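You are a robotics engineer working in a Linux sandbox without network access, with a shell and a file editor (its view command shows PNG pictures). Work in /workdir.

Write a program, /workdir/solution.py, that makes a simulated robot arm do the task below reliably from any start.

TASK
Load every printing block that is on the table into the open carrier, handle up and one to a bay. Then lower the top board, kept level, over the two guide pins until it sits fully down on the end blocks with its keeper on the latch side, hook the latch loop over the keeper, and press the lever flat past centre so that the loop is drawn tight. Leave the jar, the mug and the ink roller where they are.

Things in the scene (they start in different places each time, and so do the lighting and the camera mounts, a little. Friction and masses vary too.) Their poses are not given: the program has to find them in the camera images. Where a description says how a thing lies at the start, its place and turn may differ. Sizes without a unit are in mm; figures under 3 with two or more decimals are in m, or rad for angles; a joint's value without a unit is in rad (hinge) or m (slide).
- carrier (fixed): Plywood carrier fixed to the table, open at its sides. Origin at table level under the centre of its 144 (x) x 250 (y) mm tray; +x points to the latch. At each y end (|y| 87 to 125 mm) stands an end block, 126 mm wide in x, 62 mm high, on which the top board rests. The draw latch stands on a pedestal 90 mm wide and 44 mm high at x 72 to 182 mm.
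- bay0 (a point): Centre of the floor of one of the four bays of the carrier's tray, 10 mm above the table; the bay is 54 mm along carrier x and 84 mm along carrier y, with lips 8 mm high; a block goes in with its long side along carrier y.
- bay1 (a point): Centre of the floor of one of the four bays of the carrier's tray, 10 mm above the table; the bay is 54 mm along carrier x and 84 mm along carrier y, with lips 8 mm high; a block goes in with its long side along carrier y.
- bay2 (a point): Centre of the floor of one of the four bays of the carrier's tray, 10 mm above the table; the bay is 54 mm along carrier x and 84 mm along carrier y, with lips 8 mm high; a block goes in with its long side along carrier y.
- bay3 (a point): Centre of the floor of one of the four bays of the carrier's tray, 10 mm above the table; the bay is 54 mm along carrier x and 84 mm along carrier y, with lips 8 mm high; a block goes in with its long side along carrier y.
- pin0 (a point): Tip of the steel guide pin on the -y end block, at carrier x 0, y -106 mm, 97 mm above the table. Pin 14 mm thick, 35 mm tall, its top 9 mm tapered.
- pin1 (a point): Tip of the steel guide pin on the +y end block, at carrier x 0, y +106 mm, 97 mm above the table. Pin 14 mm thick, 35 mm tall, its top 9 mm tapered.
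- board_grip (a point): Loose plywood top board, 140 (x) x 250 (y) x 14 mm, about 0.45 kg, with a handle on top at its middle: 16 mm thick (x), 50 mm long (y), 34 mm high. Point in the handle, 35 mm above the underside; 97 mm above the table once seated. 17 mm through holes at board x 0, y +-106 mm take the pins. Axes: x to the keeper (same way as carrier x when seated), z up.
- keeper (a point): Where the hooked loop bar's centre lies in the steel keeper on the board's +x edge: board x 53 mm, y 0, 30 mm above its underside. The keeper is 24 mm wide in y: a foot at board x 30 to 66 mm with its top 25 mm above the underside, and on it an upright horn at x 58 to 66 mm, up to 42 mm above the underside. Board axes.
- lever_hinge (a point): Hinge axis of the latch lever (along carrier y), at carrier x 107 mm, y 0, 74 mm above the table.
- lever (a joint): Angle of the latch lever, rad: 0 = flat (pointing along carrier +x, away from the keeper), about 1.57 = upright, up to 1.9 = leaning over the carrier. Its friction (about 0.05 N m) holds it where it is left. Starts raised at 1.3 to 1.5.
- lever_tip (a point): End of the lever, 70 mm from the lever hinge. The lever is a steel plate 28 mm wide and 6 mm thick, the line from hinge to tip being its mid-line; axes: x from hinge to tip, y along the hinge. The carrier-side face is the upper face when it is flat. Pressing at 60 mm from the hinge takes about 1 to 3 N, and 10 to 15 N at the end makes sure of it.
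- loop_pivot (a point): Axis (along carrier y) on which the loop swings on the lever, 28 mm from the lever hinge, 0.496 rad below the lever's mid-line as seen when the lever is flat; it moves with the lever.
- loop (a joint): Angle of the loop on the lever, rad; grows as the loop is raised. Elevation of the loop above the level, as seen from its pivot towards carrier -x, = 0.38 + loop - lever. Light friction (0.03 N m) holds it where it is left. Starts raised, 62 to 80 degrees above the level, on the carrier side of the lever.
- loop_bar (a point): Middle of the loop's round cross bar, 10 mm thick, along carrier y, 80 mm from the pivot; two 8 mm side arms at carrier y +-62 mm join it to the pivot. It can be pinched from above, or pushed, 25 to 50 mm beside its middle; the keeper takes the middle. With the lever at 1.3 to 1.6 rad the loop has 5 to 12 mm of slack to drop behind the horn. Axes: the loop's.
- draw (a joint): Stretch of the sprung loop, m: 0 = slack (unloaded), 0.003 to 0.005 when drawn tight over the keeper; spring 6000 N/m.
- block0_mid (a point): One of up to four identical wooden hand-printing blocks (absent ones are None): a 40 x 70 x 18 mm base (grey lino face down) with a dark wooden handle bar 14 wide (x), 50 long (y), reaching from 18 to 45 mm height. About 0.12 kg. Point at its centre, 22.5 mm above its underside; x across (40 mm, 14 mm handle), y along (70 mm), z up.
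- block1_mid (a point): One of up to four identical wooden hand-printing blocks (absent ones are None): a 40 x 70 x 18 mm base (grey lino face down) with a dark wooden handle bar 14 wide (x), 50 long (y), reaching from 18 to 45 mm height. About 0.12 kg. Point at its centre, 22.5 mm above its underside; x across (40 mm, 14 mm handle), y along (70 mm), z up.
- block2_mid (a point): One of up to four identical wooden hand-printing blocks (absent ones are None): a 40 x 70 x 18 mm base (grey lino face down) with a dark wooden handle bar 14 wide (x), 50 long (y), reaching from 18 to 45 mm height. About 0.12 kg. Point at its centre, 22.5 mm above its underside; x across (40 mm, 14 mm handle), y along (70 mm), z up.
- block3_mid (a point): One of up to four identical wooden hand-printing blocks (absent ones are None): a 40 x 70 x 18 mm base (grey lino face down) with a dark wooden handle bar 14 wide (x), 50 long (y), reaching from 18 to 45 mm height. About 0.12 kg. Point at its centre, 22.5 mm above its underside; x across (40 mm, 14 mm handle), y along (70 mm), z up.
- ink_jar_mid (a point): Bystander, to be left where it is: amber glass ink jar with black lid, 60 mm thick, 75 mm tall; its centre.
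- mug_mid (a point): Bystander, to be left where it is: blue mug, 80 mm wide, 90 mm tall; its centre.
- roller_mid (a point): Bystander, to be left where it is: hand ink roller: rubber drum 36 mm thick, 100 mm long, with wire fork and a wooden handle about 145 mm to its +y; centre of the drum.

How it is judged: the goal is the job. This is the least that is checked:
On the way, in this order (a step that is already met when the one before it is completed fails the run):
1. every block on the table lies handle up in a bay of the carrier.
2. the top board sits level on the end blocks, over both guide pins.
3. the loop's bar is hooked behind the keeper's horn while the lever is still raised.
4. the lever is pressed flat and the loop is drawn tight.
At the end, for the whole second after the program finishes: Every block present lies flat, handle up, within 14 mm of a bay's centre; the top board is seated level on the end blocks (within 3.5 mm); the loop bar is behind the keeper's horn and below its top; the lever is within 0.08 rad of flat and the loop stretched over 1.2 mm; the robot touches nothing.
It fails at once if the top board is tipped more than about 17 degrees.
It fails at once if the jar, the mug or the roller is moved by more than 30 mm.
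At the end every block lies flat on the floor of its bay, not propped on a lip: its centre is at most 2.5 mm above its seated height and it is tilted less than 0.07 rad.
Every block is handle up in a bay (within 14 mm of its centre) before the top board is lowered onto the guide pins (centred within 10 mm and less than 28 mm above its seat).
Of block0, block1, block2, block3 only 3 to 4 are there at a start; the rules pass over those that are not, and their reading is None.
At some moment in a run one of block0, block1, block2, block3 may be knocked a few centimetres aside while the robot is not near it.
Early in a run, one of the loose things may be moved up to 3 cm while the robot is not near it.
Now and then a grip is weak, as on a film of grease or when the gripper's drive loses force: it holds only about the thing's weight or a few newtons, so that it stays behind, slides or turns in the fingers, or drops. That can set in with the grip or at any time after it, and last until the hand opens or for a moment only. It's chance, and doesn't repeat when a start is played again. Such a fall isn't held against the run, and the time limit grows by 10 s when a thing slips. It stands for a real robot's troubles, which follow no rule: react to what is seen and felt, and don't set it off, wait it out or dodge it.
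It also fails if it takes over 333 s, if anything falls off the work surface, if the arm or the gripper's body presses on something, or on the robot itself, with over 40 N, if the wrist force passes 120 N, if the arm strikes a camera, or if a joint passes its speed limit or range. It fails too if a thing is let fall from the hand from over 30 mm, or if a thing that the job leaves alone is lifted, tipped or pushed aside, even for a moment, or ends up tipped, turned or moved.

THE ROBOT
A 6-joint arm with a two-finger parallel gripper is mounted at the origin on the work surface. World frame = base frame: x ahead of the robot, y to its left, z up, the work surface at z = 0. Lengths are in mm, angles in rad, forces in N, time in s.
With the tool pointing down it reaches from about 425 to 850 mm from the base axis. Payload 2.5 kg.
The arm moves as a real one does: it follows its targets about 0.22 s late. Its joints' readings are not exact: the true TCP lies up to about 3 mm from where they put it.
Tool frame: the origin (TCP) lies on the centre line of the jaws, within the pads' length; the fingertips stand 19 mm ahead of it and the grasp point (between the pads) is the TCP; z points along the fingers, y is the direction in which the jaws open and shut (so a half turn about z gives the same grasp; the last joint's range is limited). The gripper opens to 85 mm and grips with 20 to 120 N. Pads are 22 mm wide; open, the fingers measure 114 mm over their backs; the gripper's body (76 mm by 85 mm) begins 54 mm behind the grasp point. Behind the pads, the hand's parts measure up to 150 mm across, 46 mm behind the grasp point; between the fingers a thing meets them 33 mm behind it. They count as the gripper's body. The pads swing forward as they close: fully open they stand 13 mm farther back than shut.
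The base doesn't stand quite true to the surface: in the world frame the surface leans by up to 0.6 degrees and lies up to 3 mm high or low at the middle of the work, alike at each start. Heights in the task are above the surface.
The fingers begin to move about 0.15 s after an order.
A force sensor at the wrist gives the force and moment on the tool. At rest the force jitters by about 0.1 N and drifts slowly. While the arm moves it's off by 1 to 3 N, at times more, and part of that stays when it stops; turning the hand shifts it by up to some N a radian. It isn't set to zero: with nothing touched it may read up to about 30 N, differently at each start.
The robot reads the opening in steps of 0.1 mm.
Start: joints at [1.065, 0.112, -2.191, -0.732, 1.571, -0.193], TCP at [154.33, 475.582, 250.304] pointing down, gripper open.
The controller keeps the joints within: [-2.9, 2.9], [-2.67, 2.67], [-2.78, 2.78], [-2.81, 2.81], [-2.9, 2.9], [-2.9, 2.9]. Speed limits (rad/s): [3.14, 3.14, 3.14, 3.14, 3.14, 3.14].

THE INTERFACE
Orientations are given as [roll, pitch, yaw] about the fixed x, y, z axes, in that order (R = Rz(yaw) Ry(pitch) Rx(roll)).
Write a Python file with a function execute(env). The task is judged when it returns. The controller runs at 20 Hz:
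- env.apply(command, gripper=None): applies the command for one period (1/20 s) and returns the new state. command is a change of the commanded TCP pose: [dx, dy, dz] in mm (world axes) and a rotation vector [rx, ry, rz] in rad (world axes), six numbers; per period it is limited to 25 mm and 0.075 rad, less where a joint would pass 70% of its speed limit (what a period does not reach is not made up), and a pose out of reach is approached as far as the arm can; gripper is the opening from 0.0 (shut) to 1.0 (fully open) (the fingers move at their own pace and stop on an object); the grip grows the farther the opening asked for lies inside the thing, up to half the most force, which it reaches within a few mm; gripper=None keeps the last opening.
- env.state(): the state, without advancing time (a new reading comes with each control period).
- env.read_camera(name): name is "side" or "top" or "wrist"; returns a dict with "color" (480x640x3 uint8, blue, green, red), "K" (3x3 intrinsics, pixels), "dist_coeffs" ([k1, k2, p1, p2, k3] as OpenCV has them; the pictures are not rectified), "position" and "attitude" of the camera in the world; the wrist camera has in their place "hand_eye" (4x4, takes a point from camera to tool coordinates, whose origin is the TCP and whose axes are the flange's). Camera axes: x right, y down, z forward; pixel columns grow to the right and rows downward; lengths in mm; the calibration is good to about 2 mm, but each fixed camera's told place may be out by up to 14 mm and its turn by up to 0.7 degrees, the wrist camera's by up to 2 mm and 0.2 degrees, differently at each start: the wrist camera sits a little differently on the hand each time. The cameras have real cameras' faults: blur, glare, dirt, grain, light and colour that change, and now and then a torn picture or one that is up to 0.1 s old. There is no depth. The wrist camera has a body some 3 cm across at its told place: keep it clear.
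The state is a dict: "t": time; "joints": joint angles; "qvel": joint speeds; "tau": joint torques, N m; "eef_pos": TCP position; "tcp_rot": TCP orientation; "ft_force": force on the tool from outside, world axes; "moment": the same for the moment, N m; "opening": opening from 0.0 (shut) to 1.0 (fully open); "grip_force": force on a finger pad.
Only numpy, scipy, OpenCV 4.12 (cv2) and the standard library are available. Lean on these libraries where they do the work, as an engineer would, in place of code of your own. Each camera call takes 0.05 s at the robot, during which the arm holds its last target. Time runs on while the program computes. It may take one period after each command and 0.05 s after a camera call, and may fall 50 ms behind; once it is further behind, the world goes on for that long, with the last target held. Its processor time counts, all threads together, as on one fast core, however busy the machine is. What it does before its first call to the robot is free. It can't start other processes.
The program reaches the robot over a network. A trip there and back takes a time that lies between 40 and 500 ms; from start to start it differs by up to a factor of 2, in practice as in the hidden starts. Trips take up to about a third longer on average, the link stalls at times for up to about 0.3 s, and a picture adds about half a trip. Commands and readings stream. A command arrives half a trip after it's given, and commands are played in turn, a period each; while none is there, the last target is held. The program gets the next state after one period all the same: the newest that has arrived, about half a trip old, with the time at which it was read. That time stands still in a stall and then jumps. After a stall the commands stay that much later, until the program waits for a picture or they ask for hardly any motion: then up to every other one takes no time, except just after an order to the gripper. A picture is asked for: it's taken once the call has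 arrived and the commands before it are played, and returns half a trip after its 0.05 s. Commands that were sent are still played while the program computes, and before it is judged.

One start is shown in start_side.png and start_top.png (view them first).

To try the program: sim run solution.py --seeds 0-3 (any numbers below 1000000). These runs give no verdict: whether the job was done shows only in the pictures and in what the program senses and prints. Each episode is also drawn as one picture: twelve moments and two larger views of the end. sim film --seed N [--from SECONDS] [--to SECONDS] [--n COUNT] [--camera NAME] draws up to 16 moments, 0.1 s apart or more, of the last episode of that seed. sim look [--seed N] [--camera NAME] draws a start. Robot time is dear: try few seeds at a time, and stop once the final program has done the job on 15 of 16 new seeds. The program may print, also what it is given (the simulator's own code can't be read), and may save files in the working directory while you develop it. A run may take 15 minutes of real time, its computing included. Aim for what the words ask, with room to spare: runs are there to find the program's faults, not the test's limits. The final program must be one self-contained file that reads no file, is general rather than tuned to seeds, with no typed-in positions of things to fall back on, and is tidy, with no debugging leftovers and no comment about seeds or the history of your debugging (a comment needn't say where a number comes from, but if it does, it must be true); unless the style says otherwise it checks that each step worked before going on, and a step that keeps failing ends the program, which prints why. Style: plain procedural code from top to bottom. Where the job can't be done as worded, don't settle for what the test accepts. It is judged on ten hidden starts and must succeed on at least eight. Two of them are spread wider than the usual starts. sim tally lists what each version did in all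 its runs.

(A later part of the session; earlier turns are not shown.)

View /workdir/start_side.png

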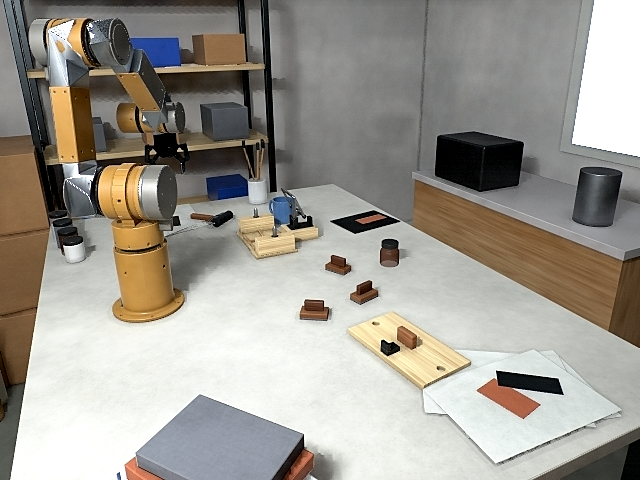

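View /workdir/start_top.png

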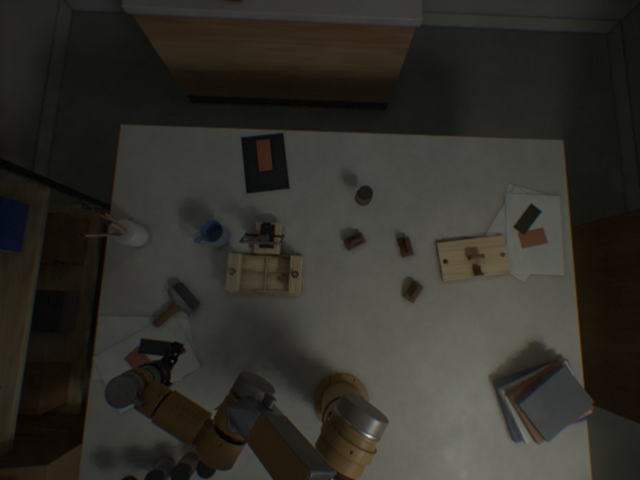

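```bash
cd /workdir; python3 - <<'E'
s=open('solution.py').read()
def between(a,b,new):
    global s
    i=s.index(a);j=s.index(b,i) if b else len(s);s=s[:i]+new+s[j:]
def rep(a,b):
    global s
    assert a in s,a
    s=s.replace(a,b)
between("def fit_block(","def rod_score(",'''def fit_block(views, patch, carrier, any_attitude):
    """Pose of the block at a red patch of the first view, or None, and its merit."""
    view, others = views[0], [(carrier, CARRIER["solids"])]
    table, yaws = carrier[2, 3], np.radians(np.arange(0, 360, 12.0))
    by_carrier = inside(carrier, patch, TRAY, 35)
    standing = None, 0.0
    if not inside(carrier, patch, TRAY, -12):
        starts = search(view, BLOCK, [resting_block(view, patch, table, a) for a in yaws[:15]], 14, others)
        standing = best_block(views, starts[:3], (5, 5, 2, 0.1, 0.005, 0.005), others)
    if not any_attitude or (standing[1] > 1.4 and not by_carrier):
        return standing
    floors = table + np.array([0, BAY_FLOOR + 3, SEAT] if by_carrier else [0])
    groups = [[resting_block(view, patch, z, a) for z in floors[1:] for a in yaws[:15]],
              [resting_block(view, patch, z, a, pitch=ON_SIDE) for z in floors[:2] for a in yaws],
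              [resting_block(view, patch, table, a, roll=ON_END) for a in yaws]]
    starts = [T for group in groups for T in search(view, BLOCK, group, 21, others)[:3]]
    T, merit = best_block(views, starts, (5, 5, 5, 0.15, 0.15, 0.15), others)
    return (T, merit) if merit > max(standing[1] + 0.05, 1.15 if fallen(T) else 0) else standing


def find_blocks(views, carrier, keep_out, any_attitude, around=None):
    """Poses of the blocks in the first wrist picture; with around, only those near that pose, nearest first."""
    view = views[0]
    x, y = view["tool"][:2, 3]
    grid = ground_grid(x - 340, x + 340, y - 340, y + 340)
    seen = in_sight(view, grid.reshape(-1, 3), ()).reshape(grid.shape[:2])
    wood = sample(block_colours(view)[0], view, grid) * (seen & open_ground(grid, keep_out))
    wood = cv2.GaussianBlur(cv2.blur(wood, (2, 2)) ** 3, (0, 0), 2.5)
    patches = [grid[i] for i in peaks(wood, grid, 0.06 if any_attitude else 0.15, 42)]
    if around is not None:
        patches = [p for p in patches if np.linalg.norm(p[:2] - around[:2, 3]) < 125]
    found = []
    for patch in patches[:5]:
        if all(not inside(T, patch, (-26, 26, -41, 41, -25, 50)) for T, _ in found):
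            found.append(fit_block(views, patch, carrier, any_attitude))
            DBG('found', view, BLOCK, *found[-1])
            found = [(T, merit) for T, merit in found if merit > 0.9]
    blocks = []
    for T, _ in sorted(found, key=lambda result: -result[1]):
        if all(distance(T, other) > 38 for other in blocks):
            blocks.append(T)
    return blocks if around is None else sorted(blocks, key=lambda T: distance(T, around))


''')
between("def read_latch(","# ---------------------------------------------------------------- motion",'''def read_latch(view, carrier):
    """Lever angle, loop elevation, whether the loop is drawn over the keeper, and the support for that."""
    levers = np.arange(-0.04, 1.92, 0.02)
    lever, elevation = (a.ravel() for a in np.meshgrid(levers, np.arange(-0.5, 1.8, 0.015)))
    possible = loop_bar(lever, elevation)[:, 2] > KEEPER[2] - 5
    lever, elevation, drawn = lever[possible], elevation[possible], levers[levers < 0.8]
    bar = np.vstack([loop_bar(lever, elevation), np.tile(KEEPER, (len(drawn), 1))])
    lever = np.r_[lever, drawn]
    pivot, score = loop_pivot(lever), 0
    for y in np.array([[0, -1, 0], [0, 1, 0]]):
        score += rod_score(view, carrier, pivot + 20 * y, pivot + 54 * y, 4)
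        score += rod_score(view, carrier, bar + 16 * y, bar + 56 * y, 5)
        score += rod_score(view, carrier, 0.8 * pivot + 0.2 * bar + 62 * y, 0.1 * pivot + 0.9 * bar + 62 * y, 4)
        score += rod_score(view, carrier, HINGE + 30 * ray(lever) + 14 * y, HINGE + 66 * ray(lever) + 14 * y, 0) / 2
    best = np.argmax(score)
    dx, _, dz = bar[best] - pivot[best]
    return lever[best], np.arctan2(dz, -dx), best >= len(elevation), score[best] / 7


''')
rep("BAY_FLOOR, SEAT, PIN_TIP, HOOKED_BAR = 10.0, 62.0, 97.0, 92.0\n","BAY_FLOOR, SEAT, PIN_TIP = 10.0, 62.0, 97.0\nKEEPER = np.array([53.0, 0.0, 92.0])\n")
rep('''def levelled(T):''','''def fallen(block):
    return tilt(block) > 0.5


def azimuth(T):
    return np.arctan2(T[1, 3], T[0, 3])


def turned(T, rotation_vector):
    """T turned about its own origin; the vector is in world axes."""
    T = T.copy()
    T[:3, :3] = Rotation.from_rotvec(rotation_vector).as_matrix() @ T[:3, :3]
    return T


def levelled(T):''')
between("# Outline of the fingers","# ---------------------------------------------------------------- vision",'''
def hand_points(gap):
    """Outline of the fingers, knuckles, gripper body and wrist camera in the tool frame."""
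    inner, tip = gap / 2, FINGERTIP - 13 * (gap / FULL_OPENING) ** 2
    half = [(-11, 11, inner, inner + 8, tip - 12, tip), (-12, 12, inner, inner + 15, -30, tip - 12),
            (-16, 16, inner, inner + 32, -55, -36), (-16, 16, 0, 63 + gap / 7, -90, -60), (-38, 38, 0, 42, -120, -54)]
    points = np.vstack([np.vstack([corners(box), box_edges(box, 10)[:, :3]]) for box in half])
    return np.vstack([points, points * (1, -1, 1), corners((66, 100, -38, -4, -140, -106))])


''')
rep('''    arm["target"] = target


def neutral''','''    arm["target"] = target
    if arm["state"]["grip_force"] > 1 and jaw_gap(arm) > 9:
        arm["last_held"] = arm["state"]["eef_pos"]


def neutral''')
rep("np.arctan2(T[1, 3], T[0, 3]) - 0.2","azimuth(T) - 0.2")
between("def latch_hits(","def follow(",'''def hits(path, points, things, margin):
    """How many tool-frame points lie in the things' (pose, boxes) along a path."""
    swept = np.vstack([place(T, points) for T in path])
    return sum(inside(frame, swept, box, margin).sum() for frame, boxes in things for box in boxes)


def travel(arm, goal, carrier, load=(), speed=320.0):
    """Free move by the lowest route that keeps the hand and its load (tool-frame points) off the latch."""
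    start, points = arm["target"], np.vstack([hand_points(jaw_gap(arm)), np.reshape(load, (-1, 3))])
    gate = place(carrier, (-12, np.copysign(215, relative(carrier, start)[1, 3]), 0))
    routes = [[goal]]
    if np.hypot(*gate[:2]) > NEAREST_REACH and inside(carrier, goal[:3, 3], TRAY):
        routes.append([pose(*(gate[:2] - goal[:2, 3]), 0) @ goal, goal])
    for height in 205, 240:
        routes.append([raised(T, max(0, height - T[2, 3])) for T in (start, goal)] + [goal])
    for route in routes:
        path = [T for a, b in zip([start] + route, route) for T in segment(a, b, speed)]
        if not hits(path[::2], points, [(carrier, [RAISED_LATCH])], 5):
            break
    for T in path:
        step(arm, T)
    settle(arm)


''')
between("def clamp(","def report(",'''def clamp(arm, width, tolerance=4):
    """Shut the jaws; True if they press firmly on something of about this width."""
    step(arm, gap=0.0)
    wait_until(arm, lambda: jaw_gap(arm) < 5 or arm["state"]["grip_force"] > 20, 2.2)
    pause(arm, 0.2)
    return abs(jaw_gap(arm) - width) < tolerance and arm["state"]["grip_force"] > 20


def holding(arm):
    return jaw_gap(arm) > 9


def picture(arm, name="wrist"):
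    camera = arm["env"].read_camera(name)
    arm["state"] = arm["env"].state()
    hand = measured(arm)
    T = hand @ camera["hand_eye"] if name == "wrist" else pose(*camera["position"], *camera["attitude"][::-1])
    return {"image": camera["color"].astype(np.float32), "K": camera["K"], "dist": camera["dist_coeffs"], "T": T,
            "tool": hand, "opening": arm["state"]["opening"], "plywood": arm["plywood"], "gradients": {}}


''')
between("# ---------------------------------------------------------------- finding things",None,'''# ---------------------------------------------------------------- finding things

def survey(arm):
    """Rough poses of the carrier, the board and the blocks from the top camera."""
    for _ in range(4):
        view = picture(arm, "top")
        carrier, carrier_score = spot(view, CARRIER_LOOK)
        board, board_score = spot(view, BOARD_LOOK, [(carrier, AROUND_TRAY)])
        if min(carrier_score, board_score) > 0.45:
            return carrier, board, spot_blocks(view, [(carrier, TRAY), (carrier, PEDESTAL), (board, TRAY)])
    raise RuntimeError("the top camera does not show the carrier and the board")


def locate(arm, name, model, rough, viewpoint, carrier, attitudes=(np.eye(4),)):
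    """Pose of the carrier or the board, fitted from a viewpoint in its own frame, and the picture used."""
    for aside in 0, 0, 20, -20:
        travel(arm, levelled(rough) @ pose(aside, 0, 0) @ viewpoint, carrier)
        view = picture(arm)
        T = search(view, model, [levelled(rough) @ pose(0, 0, 0, a) for a in np.arange(-0.12, 0.13, 0.03)], 40)[0]
        T, support = max((fit([view], model, T @ A, (10, 10, 6, 0.1, 0.004, 0.004 + tilt(A) / 2)) for A in attitudes),
                         key=lambda result: result[1])
        DBG(name, view, model, T, support)
        if support > 0.42 and distance(T, rough) < 30:
            return T, view
        if support > 0.25:
            rough = T
    raise RuntimeError(f"the wrist camera cannot make out the {name}")


def measure_carrier(arm, rough):
    """Exact pose of the carrier; also notes the colour of its plywood, to tell the blocks from it."""
    rough, _ = locate(arm, "carrier", CARRIER, rough, tool(15, 20, 290, np.pi / 2), rough)
    carrier, view = locate(arm, "carrier", CARRIER, rough, tool(0, 35, 235, np.pi / 2), rough)
    floor = place(carrier, box_faces((-57, 57, -80, 80, 10, 18), 8))
    arm["plywood"] = np.median(sample(colours(view)[0], view, floor[None]))
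    return levelled(carrier)


def taken_ground(scene):
    """Areas in which no loose block is looked for."""
    carrier = scene["carrier"]
    areas = [(carrier, PEDESTAL), (scene["board"], (-30, 30, -50, 50))]
    if not scene["dropped"]:
        return areas + [(carrier, TRAY), (scene["board"], (-55, 55, -110, 110))]
    return areas + [(carrier, (x - 27, x + 27, y - 42, y + 42)) for x, y in scene["filled"]]


def sweep(arm, scene):
    """Look over the table between the carrier and the board for blocks."""
    carrier = scene["carrier"]
    first, last = azimuth(carrier), azimuth(scene["board"])
    blocks = []
    step(arm, gap=FULL_OPENING)
    for radius, share in (490, 0.3), (490, 0.72), (690, 0.72), (690, 0.3):
        a = first + share * (last - first)
        travel(arm, tool(radius * np.cos(a), radius * np.sin(a), 350, a), carrier)
        for T in find_blocks([picture(arm)], carrier, taken_ground(scene), scene["dropped"]):
            if all(distance(T, other) > 38 for other in blocks):
                blocks.append(T)
    return blocks


def look_at_block(arm, scene, rough):
    """Close look at a place; returns the blocks around it, nearest first.

    A block that may have fallen is looked at from two places, which fixes its height and attitude.
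    """
    carrier, blocks = scene["carrier"], []
    for _ in range(3):
        odd = fallen(rough) or (scene["dropped"] and inside(carrier, rough[:3, 3], AROUND_TRAY))
        step(arm, gap=FULL_OPENING if odd else BLOCK_GAP)
        if odd:
            stops = [tool(*rough[:2, 3], 225, heading(carrier) + np.pi / 2) @ pose(x, y, 0) for x, y in ((-45, -30), (-15, 25))]
        else:
            stops = [above(choose_grasp(scene, levelled(rough), ())[0], carrier)]
        views = []
        for T in stops:
            travel(arm, T, carrier)
            views.insert(0, picture(arm))
        blocks = find_blocks(views, carrier, taken_ground(scene), scene["dropped"], rough)
        if not blocks or (distance(blocks[0], rough) < 35 and (odd or not fallen(blocks[0]))):
            break
        rough = blocks[0]
    return blocks


def block_in_bay(view, bay, carrier, slack):
    """Whether the picture shows a block lying flat in the bay, off its centre by less than slack."""
    others = [(carrier, CARRIER["solids"])]
    centre = carrier @ pose(*bay, BAY_FLOOR)
    starts = search(view, BLOCK, [centre @ pose(0, 0, 0, a) for a in np.arange(-0.15, 0.16, 0.05)], 12, others)
    T, merit = best_block([view], starts[:2], (4, 4, 1, 0.05, 0.005, 0.005), others)
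    DBG('bay', view, BLOCK, relative(centre, T) if 0 else T, merit, relative(centre, T))
    return merit > 0.85 and inside(centre, place(T, BLOCK_CORNERS), (-20, 20, -35, 35), slack).all()


def check_bays(arm, scene):
    """Bring the list of filled bays up to date; returns the poses of those that no longer look right.

    A block that fell into a bay counts only if it lies well clear of the lips.
    """
    carrier, before = scene["carrier"], scene["filled"]
    step(arm, gap=FULL_OPENING)
    travel(arm, carrier @ tool(0, -5, 235, np.pi / 2), carrier)
    view = picture(arm)
    scene["filled"] = [bay for bay in BAYS if block_in_bay(view, bay, carrier, 8.5 if bay in before else 4)]
    return [carrier @ pose(*bay, BAY_FLOOR) for bay in before if bay not in scene["filled"]]


def slipped(view, held):
    """Poses that a held thing may have taken by sliding out of the jaws or turning between them."""
    return [view["tool"] @ pose(0, 0, slide, 0, turn) @ held
            for slide in (0, 5, 10, 15) for turn in (-0.24, -0.12, 0, 0.12, 0.24)]


def block_in_hand(arm, held):
    """Pose of the held block in the tool frame, seen afresh."""
    view = picture(arm)
    T, merit = best_block([view], search(view, BLOCK, [view["tool"] @ held], 8), (2, 3, 0.5, 0.02, 0.005, 0.005))
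    other, other_merit = best_block([view], search(view, BLOCK, slipped(view, held), 8)[:3], (2, 3, 2, 0.02, 0.01, 0.05))
    DBG('in_hand', view, BLOCK, T, merit, relative(view["tool"] @ held, T), other_merit, relative(view["tool"] @ held, other))
    if other_merit > merit + 0.15:
        return relative(view["tool"], other)
    return relative(view["tool"], T) if merit else held


def board_in_hand(arm, held):
    """Pose of the held board in the tool frame, seen afresh."""
    view = picture(arm)
    T, support = fit([view], BOARD, view["tool"] @ held, (2, 2, 2, 0.02, 0.02, 0.02))
    if support < 0.45:
        T, support = max([(T, support + 0.05)] + [fit([view], BOARD, start, (2, 4, 3, 0.02, 0.02, 0.06))
                                                  for start in slipped(view, held)], key=lambda result: result[1])
    DBG('in_hand', view, BOARD, T, support, relative(view["tool"] @ held, T))
    return relative(view["tool"], T) if support > 0.35 else held


# ---------------------------------------------------------------- blocks

def grasp_options(block):
    """Ways to grip a block from above: (TCP, yaw of the jaws' travel, approach gap, width, penalty)."""
    across, along, up = block[:3, :3].T
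    if not fallen(block):
        rise = max(0, 25 * np.sin(tilt(block)) - 3)
        return [(place(block, (0, shift, BLOCK_GRIP)) + (0, 0, rise), heading(block), gap, 14, abs(shift) / 5 + (gap < BLOCK_GAP))
                for shift in (0, -12, 12) for gap in (BLOCK_GAP, 26)]
    heights = place(block, BLOCK_CORNERS)[:, 2]
    options = []
    for axis, centre, gap, width, penalty in (along, 9, FULL_OPENING, 70, 0), (across, 9, 60, 40, 0), (up, 20, 70, 42, 4):
        if abs(axis[2]) < (0.4 if axis is not up else 0.75):
            x, y, z = place(block, (0, 0, centre))
            z = max(z + 3, heights.max() - 27, heights.min() + 24)
            options.append(((x, y, z), np.arctan2(axis[1], axis[0]), gap, width, penalty))
    return options


def choose_grasp(scene, block, neighbours):
    """The grasp that keeps clearest of everything and needs least turning: (pose, gap, width, blocked)."""
    carrier = scene["carrier"]
    things = [(carrier, CARRIER["solids"]), (scene["board"], BOARD["solids"])]
    things += [(T, BLOCK["solids"]) for T in [*neighbours, *(carrier @ pose(*bay, BAY_FLOOR) for bay in scene["filled"])]]
    choices = []
    for position, jaw_yaw, gap, width, penalty in grasp_options(block):
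        points = hand_points(gap)
        for yaw in jaw_yaw - np.pi / 2, jaw_yaw + np.pi / 2:
            grasp = tool(*position, yaw)
            path = [raised(grasp, dz) for dz in (0, 12, 25, 50, 75, 100)]
            blocked = hits(path[:3], points, things, 0.5)
            cost = penalty + 20 * bool(blocked) + blocked / 10 + abs(wrap(yaw - heading(carrier) - 1.2)) / 2
            cost += min(hits(path, points, [(carrier, [RAISED_LATCH])], 4) / 4, 10)
            cost += 100 * (abs(wrap(yaw - neutral_yaw(grasp))) > 2.55)
            choices.append((cost, (grasp, gap, width, blocked)))
    if not choices:
        raise RuntimeError("a block lies in an attitude that cannot be gripped from above")
    return min(choices, key=lambda choice: choice[0])[1]


def above(grasp, carrier, load=()):
    """Lowest pose over a grasp from which the hand can look and travel."""
    points = np.vstack([hand_points(BLOCK_GAP), np.reshape(load, (-1, 3))])
    for height in max(HOVER, grasp[2, 3] + 60), 205, 240:
        T = raised(grasp, height - grasp[2, 3])
        if not hits([T], points, [(carrier, [RAISED_LATCH])], 5):
            break
    return T


def way_down(goal, carrier, loaded):
    """Waypoints above a pose; in the tray they swerve to take the knuckles under the raised loop."""
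    x, _, z = relative(carrier, goal)[:3, 3]
    if not inside(carrier, goal[:3, 3], (6, 72, -90, 90)) or z > 80:
        return [raised(goal, 30 if not loaded else 16)]
    back = min(x - 6, 24)
    steps = [(back, 62), (back, 20), (0, 16)] if loaded else [(back + 6, 62), (back + 6, 35), (6, 25)]
    return [pose(*(carrier[:3, 0] * -dx + (0, 0, dz))) @ goal for dx, dz in steps]


def let_go(arm, gap, carrier):
    """Open the jaws and rise to travelling height."""
    set_gap(arm, gap)
    down = arm["target"]
    for T in [*way_down(down, carrier, False)[::-1], above(down, carrier)]:
        move(arm, T, 160)


def pick_block(arm, scene, block, neighbours):
    """Lift a block; returns its pose in the tool frame, or None."""
    carrier = scene["carrier"]
    grasp, gap, width, blocked = choose_grasp(scene, block, neighbours)
    DBG('grasp', grasp, gap, width, blocked)
    held = relative(grasp, block)
    top = above(grasp, carrier)
    step(arm, gap=gap)
    if distance(top, arm["target"]) > 35 or np.linalg.norm(difference(top, arm["target"])[3:]) > 0.3:
        travel(arm, top, carrier)
    for T in way_down(grasp, carrier, False):
        move(arm, T)
    if blocked:
        settle(arm)
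        follow(arm, segment(arm["target"], grasp, 8), 10, force(arm))
    else:
        move(arm, grasp, 90)
        settle(arm)
    arm["last_held"] = grasp[:3, 3]
    if not clamp(arm, width, 4 if width == 14 else 12):
        let_go(arm, gap, carrier)
        return None
    load = place(held, BLOCK_CORNERS)
    top = above(grasp, carrier, load)
    for T in [*way_down(grasp, carrier, True)[:0:-1], raised(top, max(0, PIN_TIP + 12 - place(top, load)[:, 2].min()))]:
        move(arm, T, 200)
    return held


def set_block(arm, held, bay, carrier):
    """Carry the held block to a bay and set it down; True if it is then seen to lie there."""
    hover = carrier @ tool(*bay, HOVER - carrier[2, 3], np.pi / 2)
    hung = tool(0, 0, 0, 0) @ pose(np.sum(held[0, :3] * held[2, :3]) * 0 + held[0, 3], 0, -BLOCK_GRIP, np.pi / 2)
    travel(arm, hover, carrier, place(hung, BLOCK_CORNERS))
    if not holding(arm):
        return False
    held = block_in_hand(arm, hung)
    base = place(tool(0, 0, 0, np.pi / 2) @ held, corners(BLOCK["solids"][0]))
    x, y, _ = base.mean(0)
    goal = carrier @ tool(bay[0] - x, bay[1] - y, BAY_FLOOR - base[:, 2].min(), np.pi / 2)
    for T in way_down(goal, carrier, True):
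        move(arm, T, 170)
        if not holding(arm):
            move(arm, raised(arm["target"], 10))
            let_go(arm, BLOCK_GAP, carrier)
            return False
    rest = force(arm)
    if not follow(arm, segment(arm["target"], raised(goal, 3.5), 25), 10, rest):
        feel_down(arm, 8, 5, rest)
    on_floor = measured(arm)[2, 3] - goal[2, 3] < 4.5
    DBG('set', measured(arm)[2, 3] - goal[2, 3], force(arm) - rest)
    let_go(arm, BLOCK_GAP, carrier)
    travel(arm, carrier @ tool(bay[0] / 2, bay[1] - 15, HOVER + 10, np.pi / 2), carrier)
    return block_in_bay(picture(arm), bay, carrier, 8 if on_floor else 4)


def elbow_room(scene, points, neighbours):
    """By how much there is room at each point to stand a fallen block up."""
    def gap_to(T, box):
        p = place(np.linalg.inv(T), points)[:, :2]
        return np.linalg.norm(p - np.clip(p, box[0::2], box[1::2]), axis=1)

    gaps = [gap_to(scene["carrier"], TRAY) - 135, gap_to(scene["carrier"], PEDESTAL) - 135, gap_to(scene["board"], TRAY) - 65]
    return np.min(gaps + [gap_to(levelled(T), (0, 0, 0, 0)) - 140 for T in neighbours], axis=0)


def handle_yaw(block):
    """Direction in which the handle of a fallen block points."""
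    return np.arctan2(block[1, 2], block[0, 2])


def stand_up(arm, carrier, block):
    """Grip a fallen block with the hand leaning one way, lean it the other way and let the block settle on its base."""
    yaw = handle_yaw(block)
    axis = np.array([np.sin(yaw), -np.cos(yaw), 0])
    position, _, gap, width, _ = grasp_options(block)[0]
    grasp = turned(tool(*position, yaw), -0.52 * axis)
    release = turned(grasp, min(1.4, tilt(block) - 0.2) * axis)
    lowest = place(release @ relative(grasp, block), BLOCK_CORNERS)[:, 2].min()
    release = raised(release, place(block, BLOCK_CORNERS)[:, 2].min() + 6 - lowest)
    step(arm, gap=gap)
    travel(arm, tool(*position[:2], HOVER, yaw), carrier)
    move(arm, raised(grasp, 45))
    move(arm, grasp, 60)
    settle(arm)
    if clamp(arm, width, 6):
        move(arm, raised(grasp, 25), 100)
        move(arm, raised(release, 25))
        move(arm, release, 40)
        settle(arm)
    set_gap(arm, FULL_OPENING)
    pause(arm, 0.3)
    move(arm, raised(arm["target"], 70), 120)
    move(arm, tool(*position[:2], HOVER, yaw))


def right_block(arm, scene, block, neighbours):
    """One step towards getting a fallen block upright; returns where to look for it next.

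    It is first laid in the clear with its handle pointing round the base towards the board,
    the direction in which the wrist can lean far both ways.
    """
    carrier = scene["carrier"]
    first, last = azimuth(carrier), azimuth(scene["board"])
    side = np.copysign(np.pi / 2, last - first)
    sites = np.array([(r * np.cos(a), r * np.sin(a), 0) for r in (480, 520, 560) for a in np.linspace(first, last, 40)])
    room = elbow_room(scene, sites, neighbours)
    in_line = abs(wrap(handle_yaw(block) - azimuth(block) - side)) < 0.4 and 450 < np.hypot(*block[:2, 3]) < 590
    if in_line and elbow_room(scene, block[None, :3, 3], neighbours)[0] > min(0, room.max() - 25):
        stand_up(arm, carrier, block)
        return pose(*block[:2, 3], carrier[2, 3], heading(block))
    held = pick_block(arm, scene, block, neighbours)
    if held is None:
        return block
    x, y, _ = sites[np.argmax(room)]
    laid = turned(block, (0, 0, np.arctan2(y, x) + side - handle_yaw(block)))
    laid = pose(x - block[0, 3], y - block[1, 3], carrier[2, 3] + 5 - place(block, BLOCK_CORNERS)[:, 2].min()) @ laid
    goal = laid @ np.linalg.inv(held)
    travel(arm, raised(goal, arm["target"][2, 3] - goal[2, 3]), carrier, place(held, BLOCK_CORNERS))
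    if not holding(arm):
        return pose(*(arm["last_held"] - block[:3, 3])) @ block
    move(arm, raised(goal, 12), 150)
    follow(arm, segment(arm["target"], goal, 12), 8, force(arm))
    let_go(arm, FULL_OPENING, carrier)
    return laid


def load_blocks(arm, scene, places):
    """Work through the places where blocks may be until the bays are full or a fresh sweep finds nothing."""
    carrier = scene["carrier"]
    known, swept, mishaps = 3, False, 0
    while mishaps < 9:
        if len(scene["filled"]) == len(BAYS) or (swept and not places):
            places = check_bays(arm, scene)
            if not places and len(scene["filled"]) >= known:
                return
            report(arm, "a block is missing from the bays")
            scene["dropped"], swept, mishaps = True, False, mishaps + 3
            places.append(carrier)
        if not places:
            places, swept = sweep(arm, scene), True
            continue
        places.sort(key=lambda T: fallen(T) and not inside(carrier, T[:3, 3], AROUND_TRAY))
        blocks = look_at_block(arm, scene, places.pop(0))
        if not blocks:
            continue
        block, swept = blocks[0], False
        places = [T for T in places if distance(T, block) > 38]
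        known = min(len(BAYS), max(known, len(scene["filled"]) + 1 + sum(fallen(T) for T in places)))
        if fallen(block):
            report(arm, "a block has fallen over")
            places.append(right_block(arm, scene, block, blocks[1:] + places))
            mishaps += 1
            continue
        free = [bay for bay in BAYS if bay not in scene["filled"]]
        if inside(carrier, block[:3, 3], TRAY):
            free.sort(key=lambda bay: distance(block, carrier @ pose(*bay, 0)))
        held = pick_block(arm, scene, block, blocks[1:])
        if held is not None and set_block(arm, held, free[0], carrier):
            scene["filled"].append(free[0])
            report(arm, f"block set in the bay at {free[0]}")
            continue
        report(arm, "a block did not reach its bay")
        scene["dropped"], mishaps = True, mishaps + 1
        places.insert(0, pose(*arm["last_held"][:2], carrier[2, 3], heading(block)))
        if inside(carrier, arm["last_held"], AROUND_TRAY):
            before = scene["filled"]
            check_bays(arm, scene)
            scene["filled"] = sorted({*before, *scene["filled"]})
    raise RuntimeError("the blocks keep failing to reach their bays")


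# ---------------------------------------------------------------- top board

def lower_onto_pins(arm, seated):
    """Lower the held board, yielding sideways to the pins; returns how far above its seat it stopped."""
    rest, bottom, waited = force(arm), seated[2, 3] - 4, 0
    while holding(arm) and waited < 20:
        load = force(arm) - rest
        if load[2] > 9 + 0.5 * min(np.hypot(*load[:2]), 20) or np.linalg.norm(load) > 50:
            step(arm, measured(arm))
            break
        give = 0.1 * difference(measured(arm), arm["target"]) * (np.hypot(*load[:2]) > 4)
        left = arm["target"][2, 3] - bottom
        drop = min(left, PERIOD * (6 if 8 < left < 24 else 3.5))
        waited += drop < 0.01
        step(arm, pose(give[0], give[1], -drop) @ turned(arm["target"], (0, 0, give[5])))
        if int(left * 4) % 16 == 0: DBG('pin', relative(seated, measured(arm))[:3, 3], load)
    return measured(arm)[2, 3] - seated[2, 3]


def carry_board(arm, carrier, board):
    """Take the board by its handle, lower it over the pins and let go; ends with the hand above it."""
    grasp = (board if tilt(board) > 0.03 else levelled(board)) @ tool(0, 0, BOARD_GRIP, np.pi / 2)
    held = relative(grasp, board if tilt(board) > 0.03 else levelled(board))
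    step(arm, gap=BOARD_GAP)
    move(arm, raised(grasp, 45))
    move(arm, grasp, 70)
    settle(arm)
    arm["last_held"] = grasp[:3, 3]
    if clamp(arm, 16):
        if inside(carrier, board[:3, 3], AROUND_TRAY):
            if follow(arm, segment(grasp, raised(grasp, 125 + carrier[2, 3] - board[2, 3]), 9), 30, force(arm)):
                raise RuntimeError("the top board is jammed on the pins")
        else:
            move(arm, raised(grasp, 120), 170)
        hover = carrier @ pose(0, 0, 120) @ np.linalg.inv(held)
        travel(arm, hover, carrier, place(held, BOARD["edges"][::4, :3]), 260)
        for dx, dy in (0, 0), (0, 3), (0, -3), (3, 0), (-3, 0):
            if not holding(arm):
                break
            held = board_in_hand(arm, held)
            seated = carrier @ pose(dx, dy, SEAT) @ np.linalg.inv(held)
            move(arm, raised(seated, PIN_TIP - SEAT + 4), 60)
            settle(arm)
            short = lower_onto_pins(arm, seated)
            DBG('short', short)
            if short < 20:
                break
            report(arm, "the top board caught on a pin")
            move(arm, raised(arm["target"], PIN_TIP - SEAT + 12 - short), 30)
            settle(arm)
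        else:
            raise RuntimeError("the top board will not go over the pins")
    set_gap(arm, BOARD_GAP)
    move(arm, raised(arm["target"], 60), 200)


def board_from_top(arm, carrier):
    """Rough pose of a dropped board, with the arm swung out of the top camera's way."""
    a = azimuth(carrier) + 0.6
    travel(arm, tool(500 * np.cos(a), 500 * np.sin(a), 280, a), carrier)
    view = picture(arm, "top")
    board, score = spot(view, BOARD_LOOK, [(carrier, TRAY)])
    if score < 0.55:
        board, _ = spot(view, BOARD_LOOK)
    return raised(board, carrier[2, 3] + SEAT * inside(carrier, board[:3, 3], TRAY))


def seat_board(arm, carrier, board):
    on_pins = [pose(0, 0, dz, 0, 0, roll) for dz, roll in ((0, 0), (15, 0), (30, 0), (8, 0.08), (8, -0.08), (17, 0.16), (17, -0.16))]
    for tries_left in range(5, -1, -1):
        step(arm, gap=FULL_OPENING)
        attitudes = on_pins if inside(carrier, board[:3, 3], TRAY) else on_pins[:1]
        board, _ = locate(arm, "top board", BOARD, board, tool(0, 10, 262, np.pi / 2), carrier, attitudes)
        off = relative(carrier @ pose(0, 0, SEAT), board)
        DBG('off', off)
        if np.hypot(*off[:2, 3]) < 6 and off[2, 3] < 4 and tilt(off) < 0.03 and abs(heading(off)) < 0.05:
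            report(arm, "top board seated")
            return
        if not tries_left:
            raise RuntimeError("the top board keeps failing to reach its seat")
        carry_board(arm, carrier, board)
        left_at = pose(*arm["last_held"])
        if distance(left_at, carrier) < 15:
            board = carrier @ pose(0, 0, SEAT)
        else:
            report(arm, "the top board slipped from the hand")
            if distance(left_at, board) > 10:
                board = board_from_top(arm, carrier)


# ---------------------------------------------------------------- latch

def look_at_latch(arm, carrier):
    """The carrier's frame as seen in the orientation used at the latch, and the latch's state."""
    for aside in 0, 15, -15:
        travel(arm, carrier @ tool(62, aside - 20, 235, 0), carrier)
        view = picture(arm)
        start = search(view, BOARD, [carrier @ pose(0, 0, SEAT)], 6)[0]
        board, board_support = fit([view], BOARD, start, (3, 3, 3, 0.02, 0.01, 0.01))
        frame = pose(*board[:2, 3], (carrier[2, 3] + board[2, 3] - SEAT) / 2, heading(carrier))
        lever, elevation, drawn, support = read_latch(view, frame)
        DBG('latch', view, frame, lever, elevation, drawn, support, board_support, relative(carrier, board))
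        if board_support > 0.3 and support > 0.4:
            return frame, lever, elevation, drawn
    raise RuntimeError("the wrist camera cannot make out the latch")


def fingertip_at(frame, point):
    """Tool pose, jaws along the carrier's y, with the middle of the shut fingertips at a carrier point."""
    return frame @ tool(point[0], point[1], point[2] + FINGERTIP, 0)


def hook_loop(arm, frame, lever, elevation):
    """Swing the loop down with the shut fingers, first from behind, then from above.

    The paths allow for the bar rolling on the finger, which would otherwise push the lever down.
    Returns whether the bar came to rest at the height of the keeper's foot.
    """
    def at_bar(angle, dx, dz):
        return fingertip_at(frame, loop_bar(lever, angle) + (dx, -35, dz))

    handover, behind = np.radians(45), 5 + PAD_HALF_WIDTH
    if elevation > handover + 0.1:
        move(arm, at_bar(elevation, behind + 8, 22))
        move(arm, at_bar(elevation, behind + 8, -10), 80)
        move(arm, at_bar(elevation, behind, -10), 40)
        arc = [at_bar(e, behind, 5 * (elevation - e) - 10) for e in np.arange(elevation, handover, -0.018)]
        if follow(arm, arc, 15, force(arm)):
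            move(arm, raised(arm["target"], 50), 80)
            return False
        move(arm, at_bar(handover, behind + 5, 16), 80)
        elevation = handover
    move(arm, at_bar(elevation, 1, 15), 80)
    settle(arm)
    rest = force(arm)
    last = min(elevation - 0.01, np.arcsin((KEEPER[2] + 4 - loop_pivot(lever)[2]) / 80))
    arc = [at_bar(e, 1 - 5 * (elevation - e), 5) for e in np.arange(elevation, last, -0.018)]
    move(arm, arc[0], 40)
    met = follow(arm, arc, 12, rest) or feel_down(arm, 10, 5, rest)
    bar_height = relative(frame, measured(arm))[2, 3] - FINGERTIP - 5
    DBG('hook', met, bar_height, force(arm) - rest)
    move(arm, raised(arm["target"], 70))
    return met and bar_height < KEEPER[2] + 5


def press_lever(arm, frame, lever):
    """Push the lever over along its arc and down onto its stop; returns whether it was felt to lie flat."""
    def on_lever(angle):
        return fingertip_at(frame, HINGE + 58 * ray(angle) + 3 * ray(angle + np.pi / 2) - (PAD_HALF_WIDTH, 0, 0))

    start = min(lever + 0.25, 1.85)
    move(arm, raised(on_lever(start), 40))
    move(arm, on_lever(start), 80)
    settle(arm)
    rest = force(arm)
    angles = np.r_[np.arange(start, 0.4, -0.025), np.arange(min(start, 0.4), 0.08, -0.012)]
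    met = follow(arm, [on_lever(a) for a in angles], 20, rest) or feel_down(arm, 12, 11, rest)
    lever_height = relative(frame, measured(arm))[2, 3] - FINGERTIP - 3
    DBG('press', met, lever_height, force(arm) - rest)
    move(arm, raised(arm["target"], 70))
    return met and lever_height < HINGE[2] + 3.5


def close_latch(arm, carrier):
    step(arm, gap=0.0)
    felt_hooked = felt_flat = False
    for _ in range(8):
        frame, lever, elevation, drawn = look_at_latch(arm, carrier)
        bar_height = loop_pivot(lever)[2] + 80 * np.sin(elevation)
        if drawn and felt_flat and lever < 0.45:
            report(arm, "latch closed")
            return
        if drawn or (felt_hooked and bar_height < KEEPER[2] + 12):
            felt_flat = press_lever(arm, frame, lever)
        elif lever > 1.0:
            felt_hooked = hook_loop(arm, frame, lever, elevation)
        else:
            raise RuntimeError("the lever is down but the loop is not over the keeper")
    raise RuntimeError("the latch keeps failing to close")


# ---------------------------------------------------------------- the job

def execute(env):
    arm = {"env": env, "state": env.state(), "plywood": 0.0}
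    arm["target"] = measured(arm)
    try:
        carrier, board, places = survey(arm)
        carrier = measure_carrier(arm, carrier)
        board = raised(board, carrier[2, 3])
        scene = {"carrier": carrier, "board": board, "filled": [], "dropped": False}
        load_blocks(arm, scene, [raised(T, carrier[2, 3]) for T in places])
        report(arm, f"{len(scene['filled'])} blocks loaded")
        seat_board(arm, carrier, board)
        close_latch(arm, carrier)
    except RuntimeError as error:
        report(arm, f"stopped: {error}")
''')
rep("TRAY = (-72, 72, -125, 125)\n","TRAY = (-72, 72, -125, 125)\nAROUND_TRAY = (-132, 132, -185, 185)\n")
rep("tool(0, 0, 0, 0) @ pose(np.sum(held[0, :3] * held[2, :3]) * 0 + held[0, 3], 0, -BLOCK_GRIP, np.pi / 2)","tool(0, 0, 0, 0) @ pose(held[0, 3], 0, -BLOCK_GRIP, np.pi / 2)")
rep("; DBG('best_block', r[2], r[3])","")
open('solution.py','w').write(s)
E
cat solution.py dbg.py > dev.py; time sim run dev.py --seeds 11,9
```

```text
seed 11: stopped at 204.02 s: the program stopped with an error, or used up its computing time (204.02 s, 13.69 s of it while the program computed)
  peaks (forces smoothed over 0.04 s; joint_speed as a share of its limit): {'wrist_N': 48.92, 'joint_speed': 0.32}
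  printed:
    Traceback (most recent call last):
      File "/workdir/dev.py", line 1274, in execute
        pickle.dump((_VIEWS, _LOG), open(tag + '.pkl', 'wb')); pickle.dump(_S,open(tag+'.s','wb')); print('saved', tag)
        ~~~~~~~~~~~^^^^^^^^^^^^^^^^^^^^^^^^^^^^^^^^^^^^^^^^^^
    OSError: [Errno 27] File too large
       6.6 carrier [1] [447.83 264.29   3.61 -11.47  -0.06  -0.11] 0.6
       9.0 carrier [2] [447.54 264.37   3.46 -11.5   -0.11  -0.14] 0.61
       12.6 found [3] [ 525.73 -188.2     4.34   88.61   -0.05    0.01] 1.55
       12.6 found [3] [ 415.94 -227.16    3.26   -1.78   -0.02   -0.01] 1.05
       12.6 found [3] [414.71 -77.67   2.42 115.04   0.03  -0.03] 1.15
       15.9 found [4] [ 411.43 -236.45    1.58    8.06   -0.01    0.03] 1.48
       15.9 found [4] [ 521.2  -186.93    2.23   86.91   -0.07    0.01] 1.66
       15.9 found [4] [411.08 -77.78   1.66 112.92  -0.06   0.08] 1.48
       15.9 found [4] [429.5  -70.87   2.66 110.53  -0.04   0.  ] 0.73
       19.1 found [5] [ 522.82 -189.67    2.22   86.26   -0.06    0.  ] 1.38
       19.1 found [5] [ 602.66 -280.85    2.98   85.86    0.02    0.02] 1.56
       19.1 found [5] [ 413.11 -238.01    2.09    8.83   -0.02   -0.01] 1.25
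       19.1 found [5] [ 751.7  -190.83    3.14   54.32   -0.03    0.01] 0.75
       23.2 found [6] [ 575.68 -175.2     3.87   86.43   -0.06    0.01] 1.34
       23.2 found [6] [415.74 -79.53   2.21 112.82   0.    -0.04] 1.31
       23.2 found [6] [ 757.13 -163.31    3.65   83.62   -0.01   -0.01] 0.0
       27.2 found [7] [ 571.87 -173.45    0.58   87.24   -0.06    0.02] 1.63
       27.2 found [7] [ 414.43 -225.26    2.85   16.78    0.01    0.01] 0.0
       27.2 found [7] [ 603.29 -276.12    4.62   86.26    0.02    0.06] 1.34
       29.7 found [8] [ 574.6  -173.94    2.17   87.24   -0.      0.03] 1.42
       29.7 found [8] [ 602.23 -281.22   -0.59   86.41    0.16    0.05] 1.31
       29.7 grasp  [ 574.62 -173.95   45.17   -2.76    0.    180.  ] 36.0 14 0
      38.6 s  a block did not reach its bay
       43.8 found [9] [ 572.11 -174.58   -0.1    87.62   -0.08    0.06] 1.39
       43.8 found [9] [ 602.96 -276.75    2.68   84.3     0.04    0.02] 1.24
       43.8 found [9] [ 635.49 -277.7     3.62   95.67    0.      0.  ] 0.0
       43.8 grasp  [ 572.15 -174.64   42.9    -2.38    0.    180.  ] 36.0 14 0
       54.7 in_hand [10] [485.77 301.67 108.84 168.66   0.09   0.03] 0.0 [-0.03  0.8  -0.16  0.16  0.09  0.03] 0.0 [-0.26  3.66 -9.25  0.28 -0.06  0.94]
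       59.1 set  -1.69 [-3.49 -0.83  7.31]
       63.6 bay [11] [488.77 300.61  14.03 -10.21  -0.04  -0.06] 1.21 [ 3.17 -1.28  0.57  1.29 -0.04 -0.06]
      63.6 s  block set in the bay at (30, 45)
       67.3 found [12] [414.85 -78.09   3.95 112.24  -0.03   0.06] 1.31
       67.3 found [12] [450.87 -63.66   3.01 111.75  -0.03   0.  ] 0.0
       67.3 found [12] [ 403.01 -201.42    3.14  161.75   -0.05    0.01] 0.0
       67.3 grasp  [414.9  -78.09  46.95  22.24   0.   180.  ] 36.0 14 0
       75.8 in_hand [13] [466.14 212.86 109.18 168.43  -0.02  -0.11] 0.93 [ 1.48  1.76  0.19 -0.07 -0.01 -0.1 ] 0.0 [-0.22  3.44 -7.15  0.13 -0.11 -2.  ]
       79.2 set  1.76 [-1.08 -0.43  7.85]
       83.9 bay [14] [472.06 212.86  13.1  -10.39  -0.1    0.05] 1.4 [ 4.29 -0.59 -0.36  1.11 -0.1   0.05]
      83.9 s  block set in the bay at (30, -45)
       87.8 found [15] [ 415.93 -239.64    0.94    8.21    0.05    0.01] 1.63
       87.8 found [15] [ 424.97 -205.79    2.93  104.34    0.03   -0.01] 0.0
       87.8 found [15] [ 396.86 -210.22    3.16   95.26    0.01    0.03] 0.0
       87.8 found [15] [ 400.22 -245.4     3.21   -0.82    0.01    0.  ] 0.0
       87.8 grasp  [ 415.97 -239.63   43.94   98.21    0.    180.  ] 36.0 14 0
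      97.5 s  a block did not reach its bay
       101.7 found [16] [ 416.29 -239.9     0.48    8.2     0.      0.02] 1.51
       101.7 found [16] [ 402.06 -242.28    4.02   14.66   -0.02   -0.03] 0.0
       101.7 found [16] [ 417.54 -196.48    3.16  170.45   -0.02    0.  ] 0.0
       101.7 grasp  [ 416.29 -239.92   43.48   98.2     0.    180.  ] 36.0 14 0
       111.2 in_hand [17] [427.46 315.51 108.95 168.77   0.03  -0.  ] 0.0 [-0.11 -1.12 -0.04  0.27  0.03 -0.01] 0.0 [-0.19  0.56 -9.38  0.3   0.09 -4.31]
       114.9 set  -0.96 [-1.4  -0.41  7.36]
       118.5 bay [18] [429.49 314.61  13.46 -11.07  -0.17   0.04] 1.48 [ 2.29  0.63  0.01  0.43 -0.17  0.04]
     118.5 s  block set in the bay at (-30, 45)
       123.2 found [19] [ 602.71 -280.4     0.9    86.63   -0.02    0.06] 1.42
       123.2 found [19] [ 616.36 -257.83    3.32   81.34   -0.02   -0.01] 0.0
       123.2 found [19] [ 572.73 -278.44    1.67   86.16    0.01    0.01] 0.84
       123.2 grasp  [ 602.75 -280.42   43.9    -3.37    0.    180.  ] 36.0 14 0
       132.7 in_hand [20] [406.65 225.14 109.05 168.57  -0.07  -0.02] 0.91 [ 2.26  1.53  0.06  0.07 -0.07 -0.03] 0.0 [-0.49  6.38 -9.02  0.44 -0.28  2.21]
       136.3 set  -0.51 [-0.84 -0.53  7.37]
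       140.0 bay [21] [414.09 226.96  13.34 -11.83  -0.13  -0.02] 1.38 [ 4.68  1.67 -0.11 -0.33 -0.13 -0.02]
     140.0 s  block set in the bay at (-30, -45)
       142.5 bay [22] [489.99 307.28  13.84 -11.11  -0.02   0.02] 1.16 [ 3.04  5.5   0.39  0.39 -0.02  0.02]
       142.5 bay [22] [473.42 213.8   13.16 -10.59  -0.02   0.03] 1.42 [ 5.44  0.6  -0.3   0.91 -0.02  0.03]
       142.5 bay [22] [430.76 319.11  13.34 -11.5   -0.11   0.03] 1.46 [ 2.64  5.29 -0.11 -0.   -0.11  0.03]
       142.5 bay [22] [415.03 225.58  13.41 -11.61  -0.12  -0.01] 1.61 [ 5.87  0.5  -0.05 -0.11 -0.12 -0.01]
     142.5 s  4 blocks loaded
       148.4 top board [23] [ 441.71 -441.75    2.31 -176.23   -0.1     0.05] 0.73
       148.4 off  [ 135.06 -693.11  -63.15 -164.73   -0.1     0.05]
       160.8 in_hand [24] [447.63 262.86 122.49 -11.32  -1.5   -0.33] 0.66 [ 0.38 -1.46 -0.97  0.17 -1.49 -0.32]
       163.0 pin  [  0.36  -0.78 -38.22] [-0.06 -0.1   0.02]
       163.1 pin  [  0.39  -0.71 -38.03] [ 0.14  0.12 -0.53]
       164.2 pin  [  0.2   -0.9  -34.41] [-0.16 -0.25  0.07]
       165.3 pin  [  0.17  -0.8  -30.39] [ 0.16  0.27 -0.22]
       166.5 pin  [  0.15  -0.7  -26.4 ] [-0.14 -0.14 -0.23]
       167.6 pin  [  0.23  -0.71 -22.31] [-0.95  0.41  0.25]
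       168.4 pin  [  0.19  -0.6  -19.68] [-1.49  0.34  0.47]
       169.0 pin  [  0.16  -0.56 -15.82] [-2.44  0.6   0.28]
       169.7 pin  [  0.19  -0.52 -11.92] [-3.23  0.75  0.57]
       170.3 pin  [ 0.14 -0.4  -7.86] [-4.68  2.1   0.93]
       171.4 pin  [ 0.22 -0.27 -2.51] [-5.92  2.34  1.77]
       171.5 pin  [ 0.25 -0.26 -2.39] [-6.48  2.48  2.94]
       172.1 short  1.29
       176.3 top board [25] [449.14 264.36  64.96 -11.45  -0.14   0.29] 0.7
       176.3 off  [ 1.56  0.31 -0.49  0.05 -0.14  0.29]
     176.3 s  top board seated
       180.4 latch [26] [445.26 267.51   2.98 -11.5    0.     0.  ] 1.4 1.35 False 0.65 0.67 [-2.86  2.62 61.05 -0.13 -0.12  0.44]
       190.0 hook  True 93.02 [-3.71 -0.87  5.71]
       192.8 latch [27] [445.35 267.45   3.04 -11.5    0.     0.  ] 1.34 -0.03 False 0.76 0.6 [-2.77  2.58 61.17 -0.12 -0.1   0.5 ]
       200.9 press  True 74.88 [-8.82 -2.36 10.18]
       203.9 latch [28] [445.41 267.39   3.02 -11.5    0.     0.  ] -0.04 0.39 True 0.69 0.6 [-2.69  2.53 61.14 -0.12 -0.02  0.51]
     203.9 s  latch closed
seed 9: ran (167.22 s, 6.33 s of it while the program computed)
  peaks (forces smoothed over 0.04 s; joint_speed as a share of its limit): {'wrist_N': 32.71, 'joint_speed': 0.39}
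  printed:
       6.8 carrier [1] [470.29 174.14   4.3   -7.95   0.03  -0.02] 0.63
       8.9 carrier [2] [470.33 174.35   3.86  -7.92   0.    -0.07] 0.58
       12.4 found [3] [ 413.98 -150.54    1.44  161.96   -0.04    0.01] 1.68
       12.4 grasp  [ 414.02 -150.54   44.43   71.96    0.   -180.  ] 36.0 14 0
       19.8 in_hand [4] [506.7  216.08 108.72 172.11   0.1    0.06] 1.24 [-0.26 -1.39 -0.28  0.03  0.1   0.05] 0.0 [ -0.74  -2.61  -7.59   0.56   0.21 -13.66]
       24.0 set  -1.51 [-2.06 -1.03  6.95]
       28.4 bay [5] [508.61 215.91  13.71  -7.66  -0.15   0.06] 0.96 [ 2.18  1.44 -0.15  0.26 -0.15  0.06]
      28.4 s  block set in the bay at (30, 45)
       33.3 found [6] [ 674.25 -208.16    1.87   10.83    0.01    0.02] 1.56
       33.3 found [6] [768.27 -99.93   3.89   0.22   0.     0.02] 0.0
       33.3 found [6] [ 668.14 -176.65    2.43   11.22   -0.02    0.01] 0.0
       33.3 grasp  [ 674.26 -208.17   44.87  100.83    0.    180.  ] 36.0 14 0
       41.7 in_hand [7] [493.87 125.39 108.77 171.83   0.05   0.07] 0.0 [-0.08  0.33 -0.24 -0.24  0.05  0.09] 0.0 [-0.32  0.51 -4.76  0.06  0.01 -5.78]
       45.6 set  -0.49 [-2.32 -0.55  7.24]
       49.9 bay [8] [496.55 126.8   13.76  -7.74  -0.06   0.02] 1.22 [ 2.52  1.53 -0.1   0.18 -0.06  0.02]
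      49.9 s  block set in the bay at (30, -45)
       54.2 found [9] [659.06  55.91  -0.09 104.71   0.18  -0.03] 1.53
       54.2 found [9] [690.46  64.53   2.56 105.47   0.07  -0.01] 0.0
       54.2 grasp  [659.    56.04  42.91  14.71   0.   180.  ] 36.0 14 0
       63.0 in_hand [10] [447.1  222.8  109.05 172.31   0.03   0.01] 0.0 [-0.32  0.23  0.05  0.23  0.03  0.01] 0.0 [-0.42  0.34 -3.22  0.31 -0.14 -4.22]
       67.1 set  -2.81 [-1.57 -0.86  6.33]
       70.6 bay [11] [448.86 224.16  14.3   -7.8   -0.04   0.04] 1.32 [ 1.87  1.38  0.43  0.12 -0.04  0.04]
      70.6 s  block set in the bay at (-30, 45)
       76.8 found [13] [ 353.26 -230.96    3.21   82.29   -0.      0.02] 1.39
       76.8 found [13] [ 377.75 -234.55    3.58   81.96   -0.02   -0.01] 0.0
       79.5 found [14] [ 352.29 -231.67    2.49   81.52   -0.04   -0.06] 1.61
       79.5 found [14] [ 772.93 -112.42    4.05   66.66   -0.02    0.  ] 0.0
       79.5 found [14] [ 384.79 -433.81    3.46   84.24   -0.      0.01] 0.0
       79.5 found [14] [ 381.91 -236.12    3.91   80.56   -0.01   -0.01] 0.82
       83.1 found [15] [ 358.08 -233.89    3.72   75.41   -0.01    0.  ] 1.27
       83.1 found [15] [778.63 -93.09   4.25 106.54   0.04   0.02] 0.0
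       87.2 found [16] [ 350.89 -229.23    0.83   82.05   -0.05    0.02] 1.49
       87.2 found [16] [ 380.58 -233.36    1.76   82.2    -0.     -0.  ] 0.0
       87.2 grasp  [ 350.9  -229.27   43.83   -7.95    0.    180.  ] 36.0 14 0
       95.0 in_hand [17] [434.48 130.92 109.02 171.83   0.06   0.  ] 0.0 [-0.49  2.92  0.02 -0.24  0.06 -0.  ] 0.0 [-0.62  2.57 -3.35 -0.03  0.03 -6.33]
       98.8 set  -1.94 [-2.29 -0.01  7.85]
       102.3 bay [18] [436.64 133.38  14.05  -8.23  -0.01  -0.05] 1.35 [ 2.27 -0.22  0.18 -0.31 -0.01 -0.05]
     102.3 s  block set in the bay at (-30, -45)
       104.5 bay [19] [509.28 216.21  13.94  -7.7    0.05   0.02] 1.08 [2.8  1.83 0.07 0.22 0.05 0.02]
       104.5 bay [19] [497.81 125.73  13.75  -6.97   0.05  -0.04] 1.27 [ 3.92  0.63 -0.11  0.95  0.05 -0.04]
       104.5 bay [19] [448.98 223.9   14.13  -7.66  -0.01  -0.03] 1.31 [ 2.02  1.14  0.27  0.26 -0.01 -0.03]
       104.5 bay [19] [437.57 133.37  13.73  -8.47   0.     0.05] 1.25 [ 3.19 -0.1  -0.13 -0.55  0.    0.05]
     104.5 s  4 blocks loaded
       110.7 top board [20] [ 450.93 -447.39    4.    169.6    -0.13    0.07] 0.7
       110.7 off  [  66.47 -618.48  -61.87  177.52   -0.13    0.07]
       123.2 in_hand [21] [470.26 171.98 122.18  -7.71  -1.22   0.11] 0.57 [ 0.27 -2.33 -1.68  0.21 -1.22  0.11]
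       125.3 pin  [  0.05  -0.43 -37.94] [-0.31  0.41  0.29]
       125.4 pin  [  0.07  -0.38 -37.81] [-0.31  0.4   0.37]
       126.5 pin  [ -0.06  -0.72 -33.84] [-0.17  0.15  0.29]
       127.6 pin  [ -0.06  -0.65 -29.82] [0.1  0.22 0.25]
       128.8 pin  [ -0.05  -0.56 -25.91] [-0.49  0.17 -0.06]
       129.9 pin  [ -0.04  -0.47 -22.  ] [-0.45  0.37  0.17]
       130.6 pin  [ -0.04  -0.42 -19.35] [-0.49 -0.43  0.44]
       131.3 pin  [ -0.03  -0.34 -15.45] [-0.23  0.23  0.13]
       131.9 pin  [ -0.01  -0.27 -11.59] [-0.34  0.39  0.43]
       132.6 pin  [ 0.01 -0.18 -7.4 ] [-0.44  0.36  0.27]
       133.7 pin  [ 0.03 -0.08 -2.23] [-0.74  0.24  0.44]
       133.7 pin  [ 0.02 -0.06 -2.03] [-0.66  0.23  0.31]
       134.3 short  0.98
       138.2 top board [22] [471.99 174.55  66.17  -7.92  -0.14   0.07] 0.72
       138.2 off  [ 1.61  0.43  0.31  0.   -0.14  0.07]
     138.2 s  top board seated
       142.2 latch [23] [470.24 174.78   3.93  -7.92   0.     0.  ] 1.48 1.18 False 0.68 0.44 [-0.15  0.42 62.13 -0.01 -0.1   0.54]
       151.5 hook  True 91.59 [-4.32 -0.84  7.65]
       154.1 latch [24] [470.26 174.89   3.87  -7.92   0.     0.  ] 1.4 -0.03 False 0.7 0.54 [-0.15  0.53 62.   -0.15 -0.3   0.67]
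       162.5 press  True 73.67 [-11.5   -1.68  12.6 ]
       165.5 latch [25] [470.56 174.79   3.9   -7.92   0.     0.  ] -0.04 0.39 True 0.66 0.54 [ 0.16  0.47 62.07 -0.12 -0.37  0.61]
     165.5 s  latch closed
    saved d/r_67673
seed 9 drawn, picture: /workdir/pics/film_12_9.png
seed 11 drawn, picture: /workdir/pics/film_12_11.png
2 run

real	2m31.692s
user	0m0.034s
sys	0m0.000s
```

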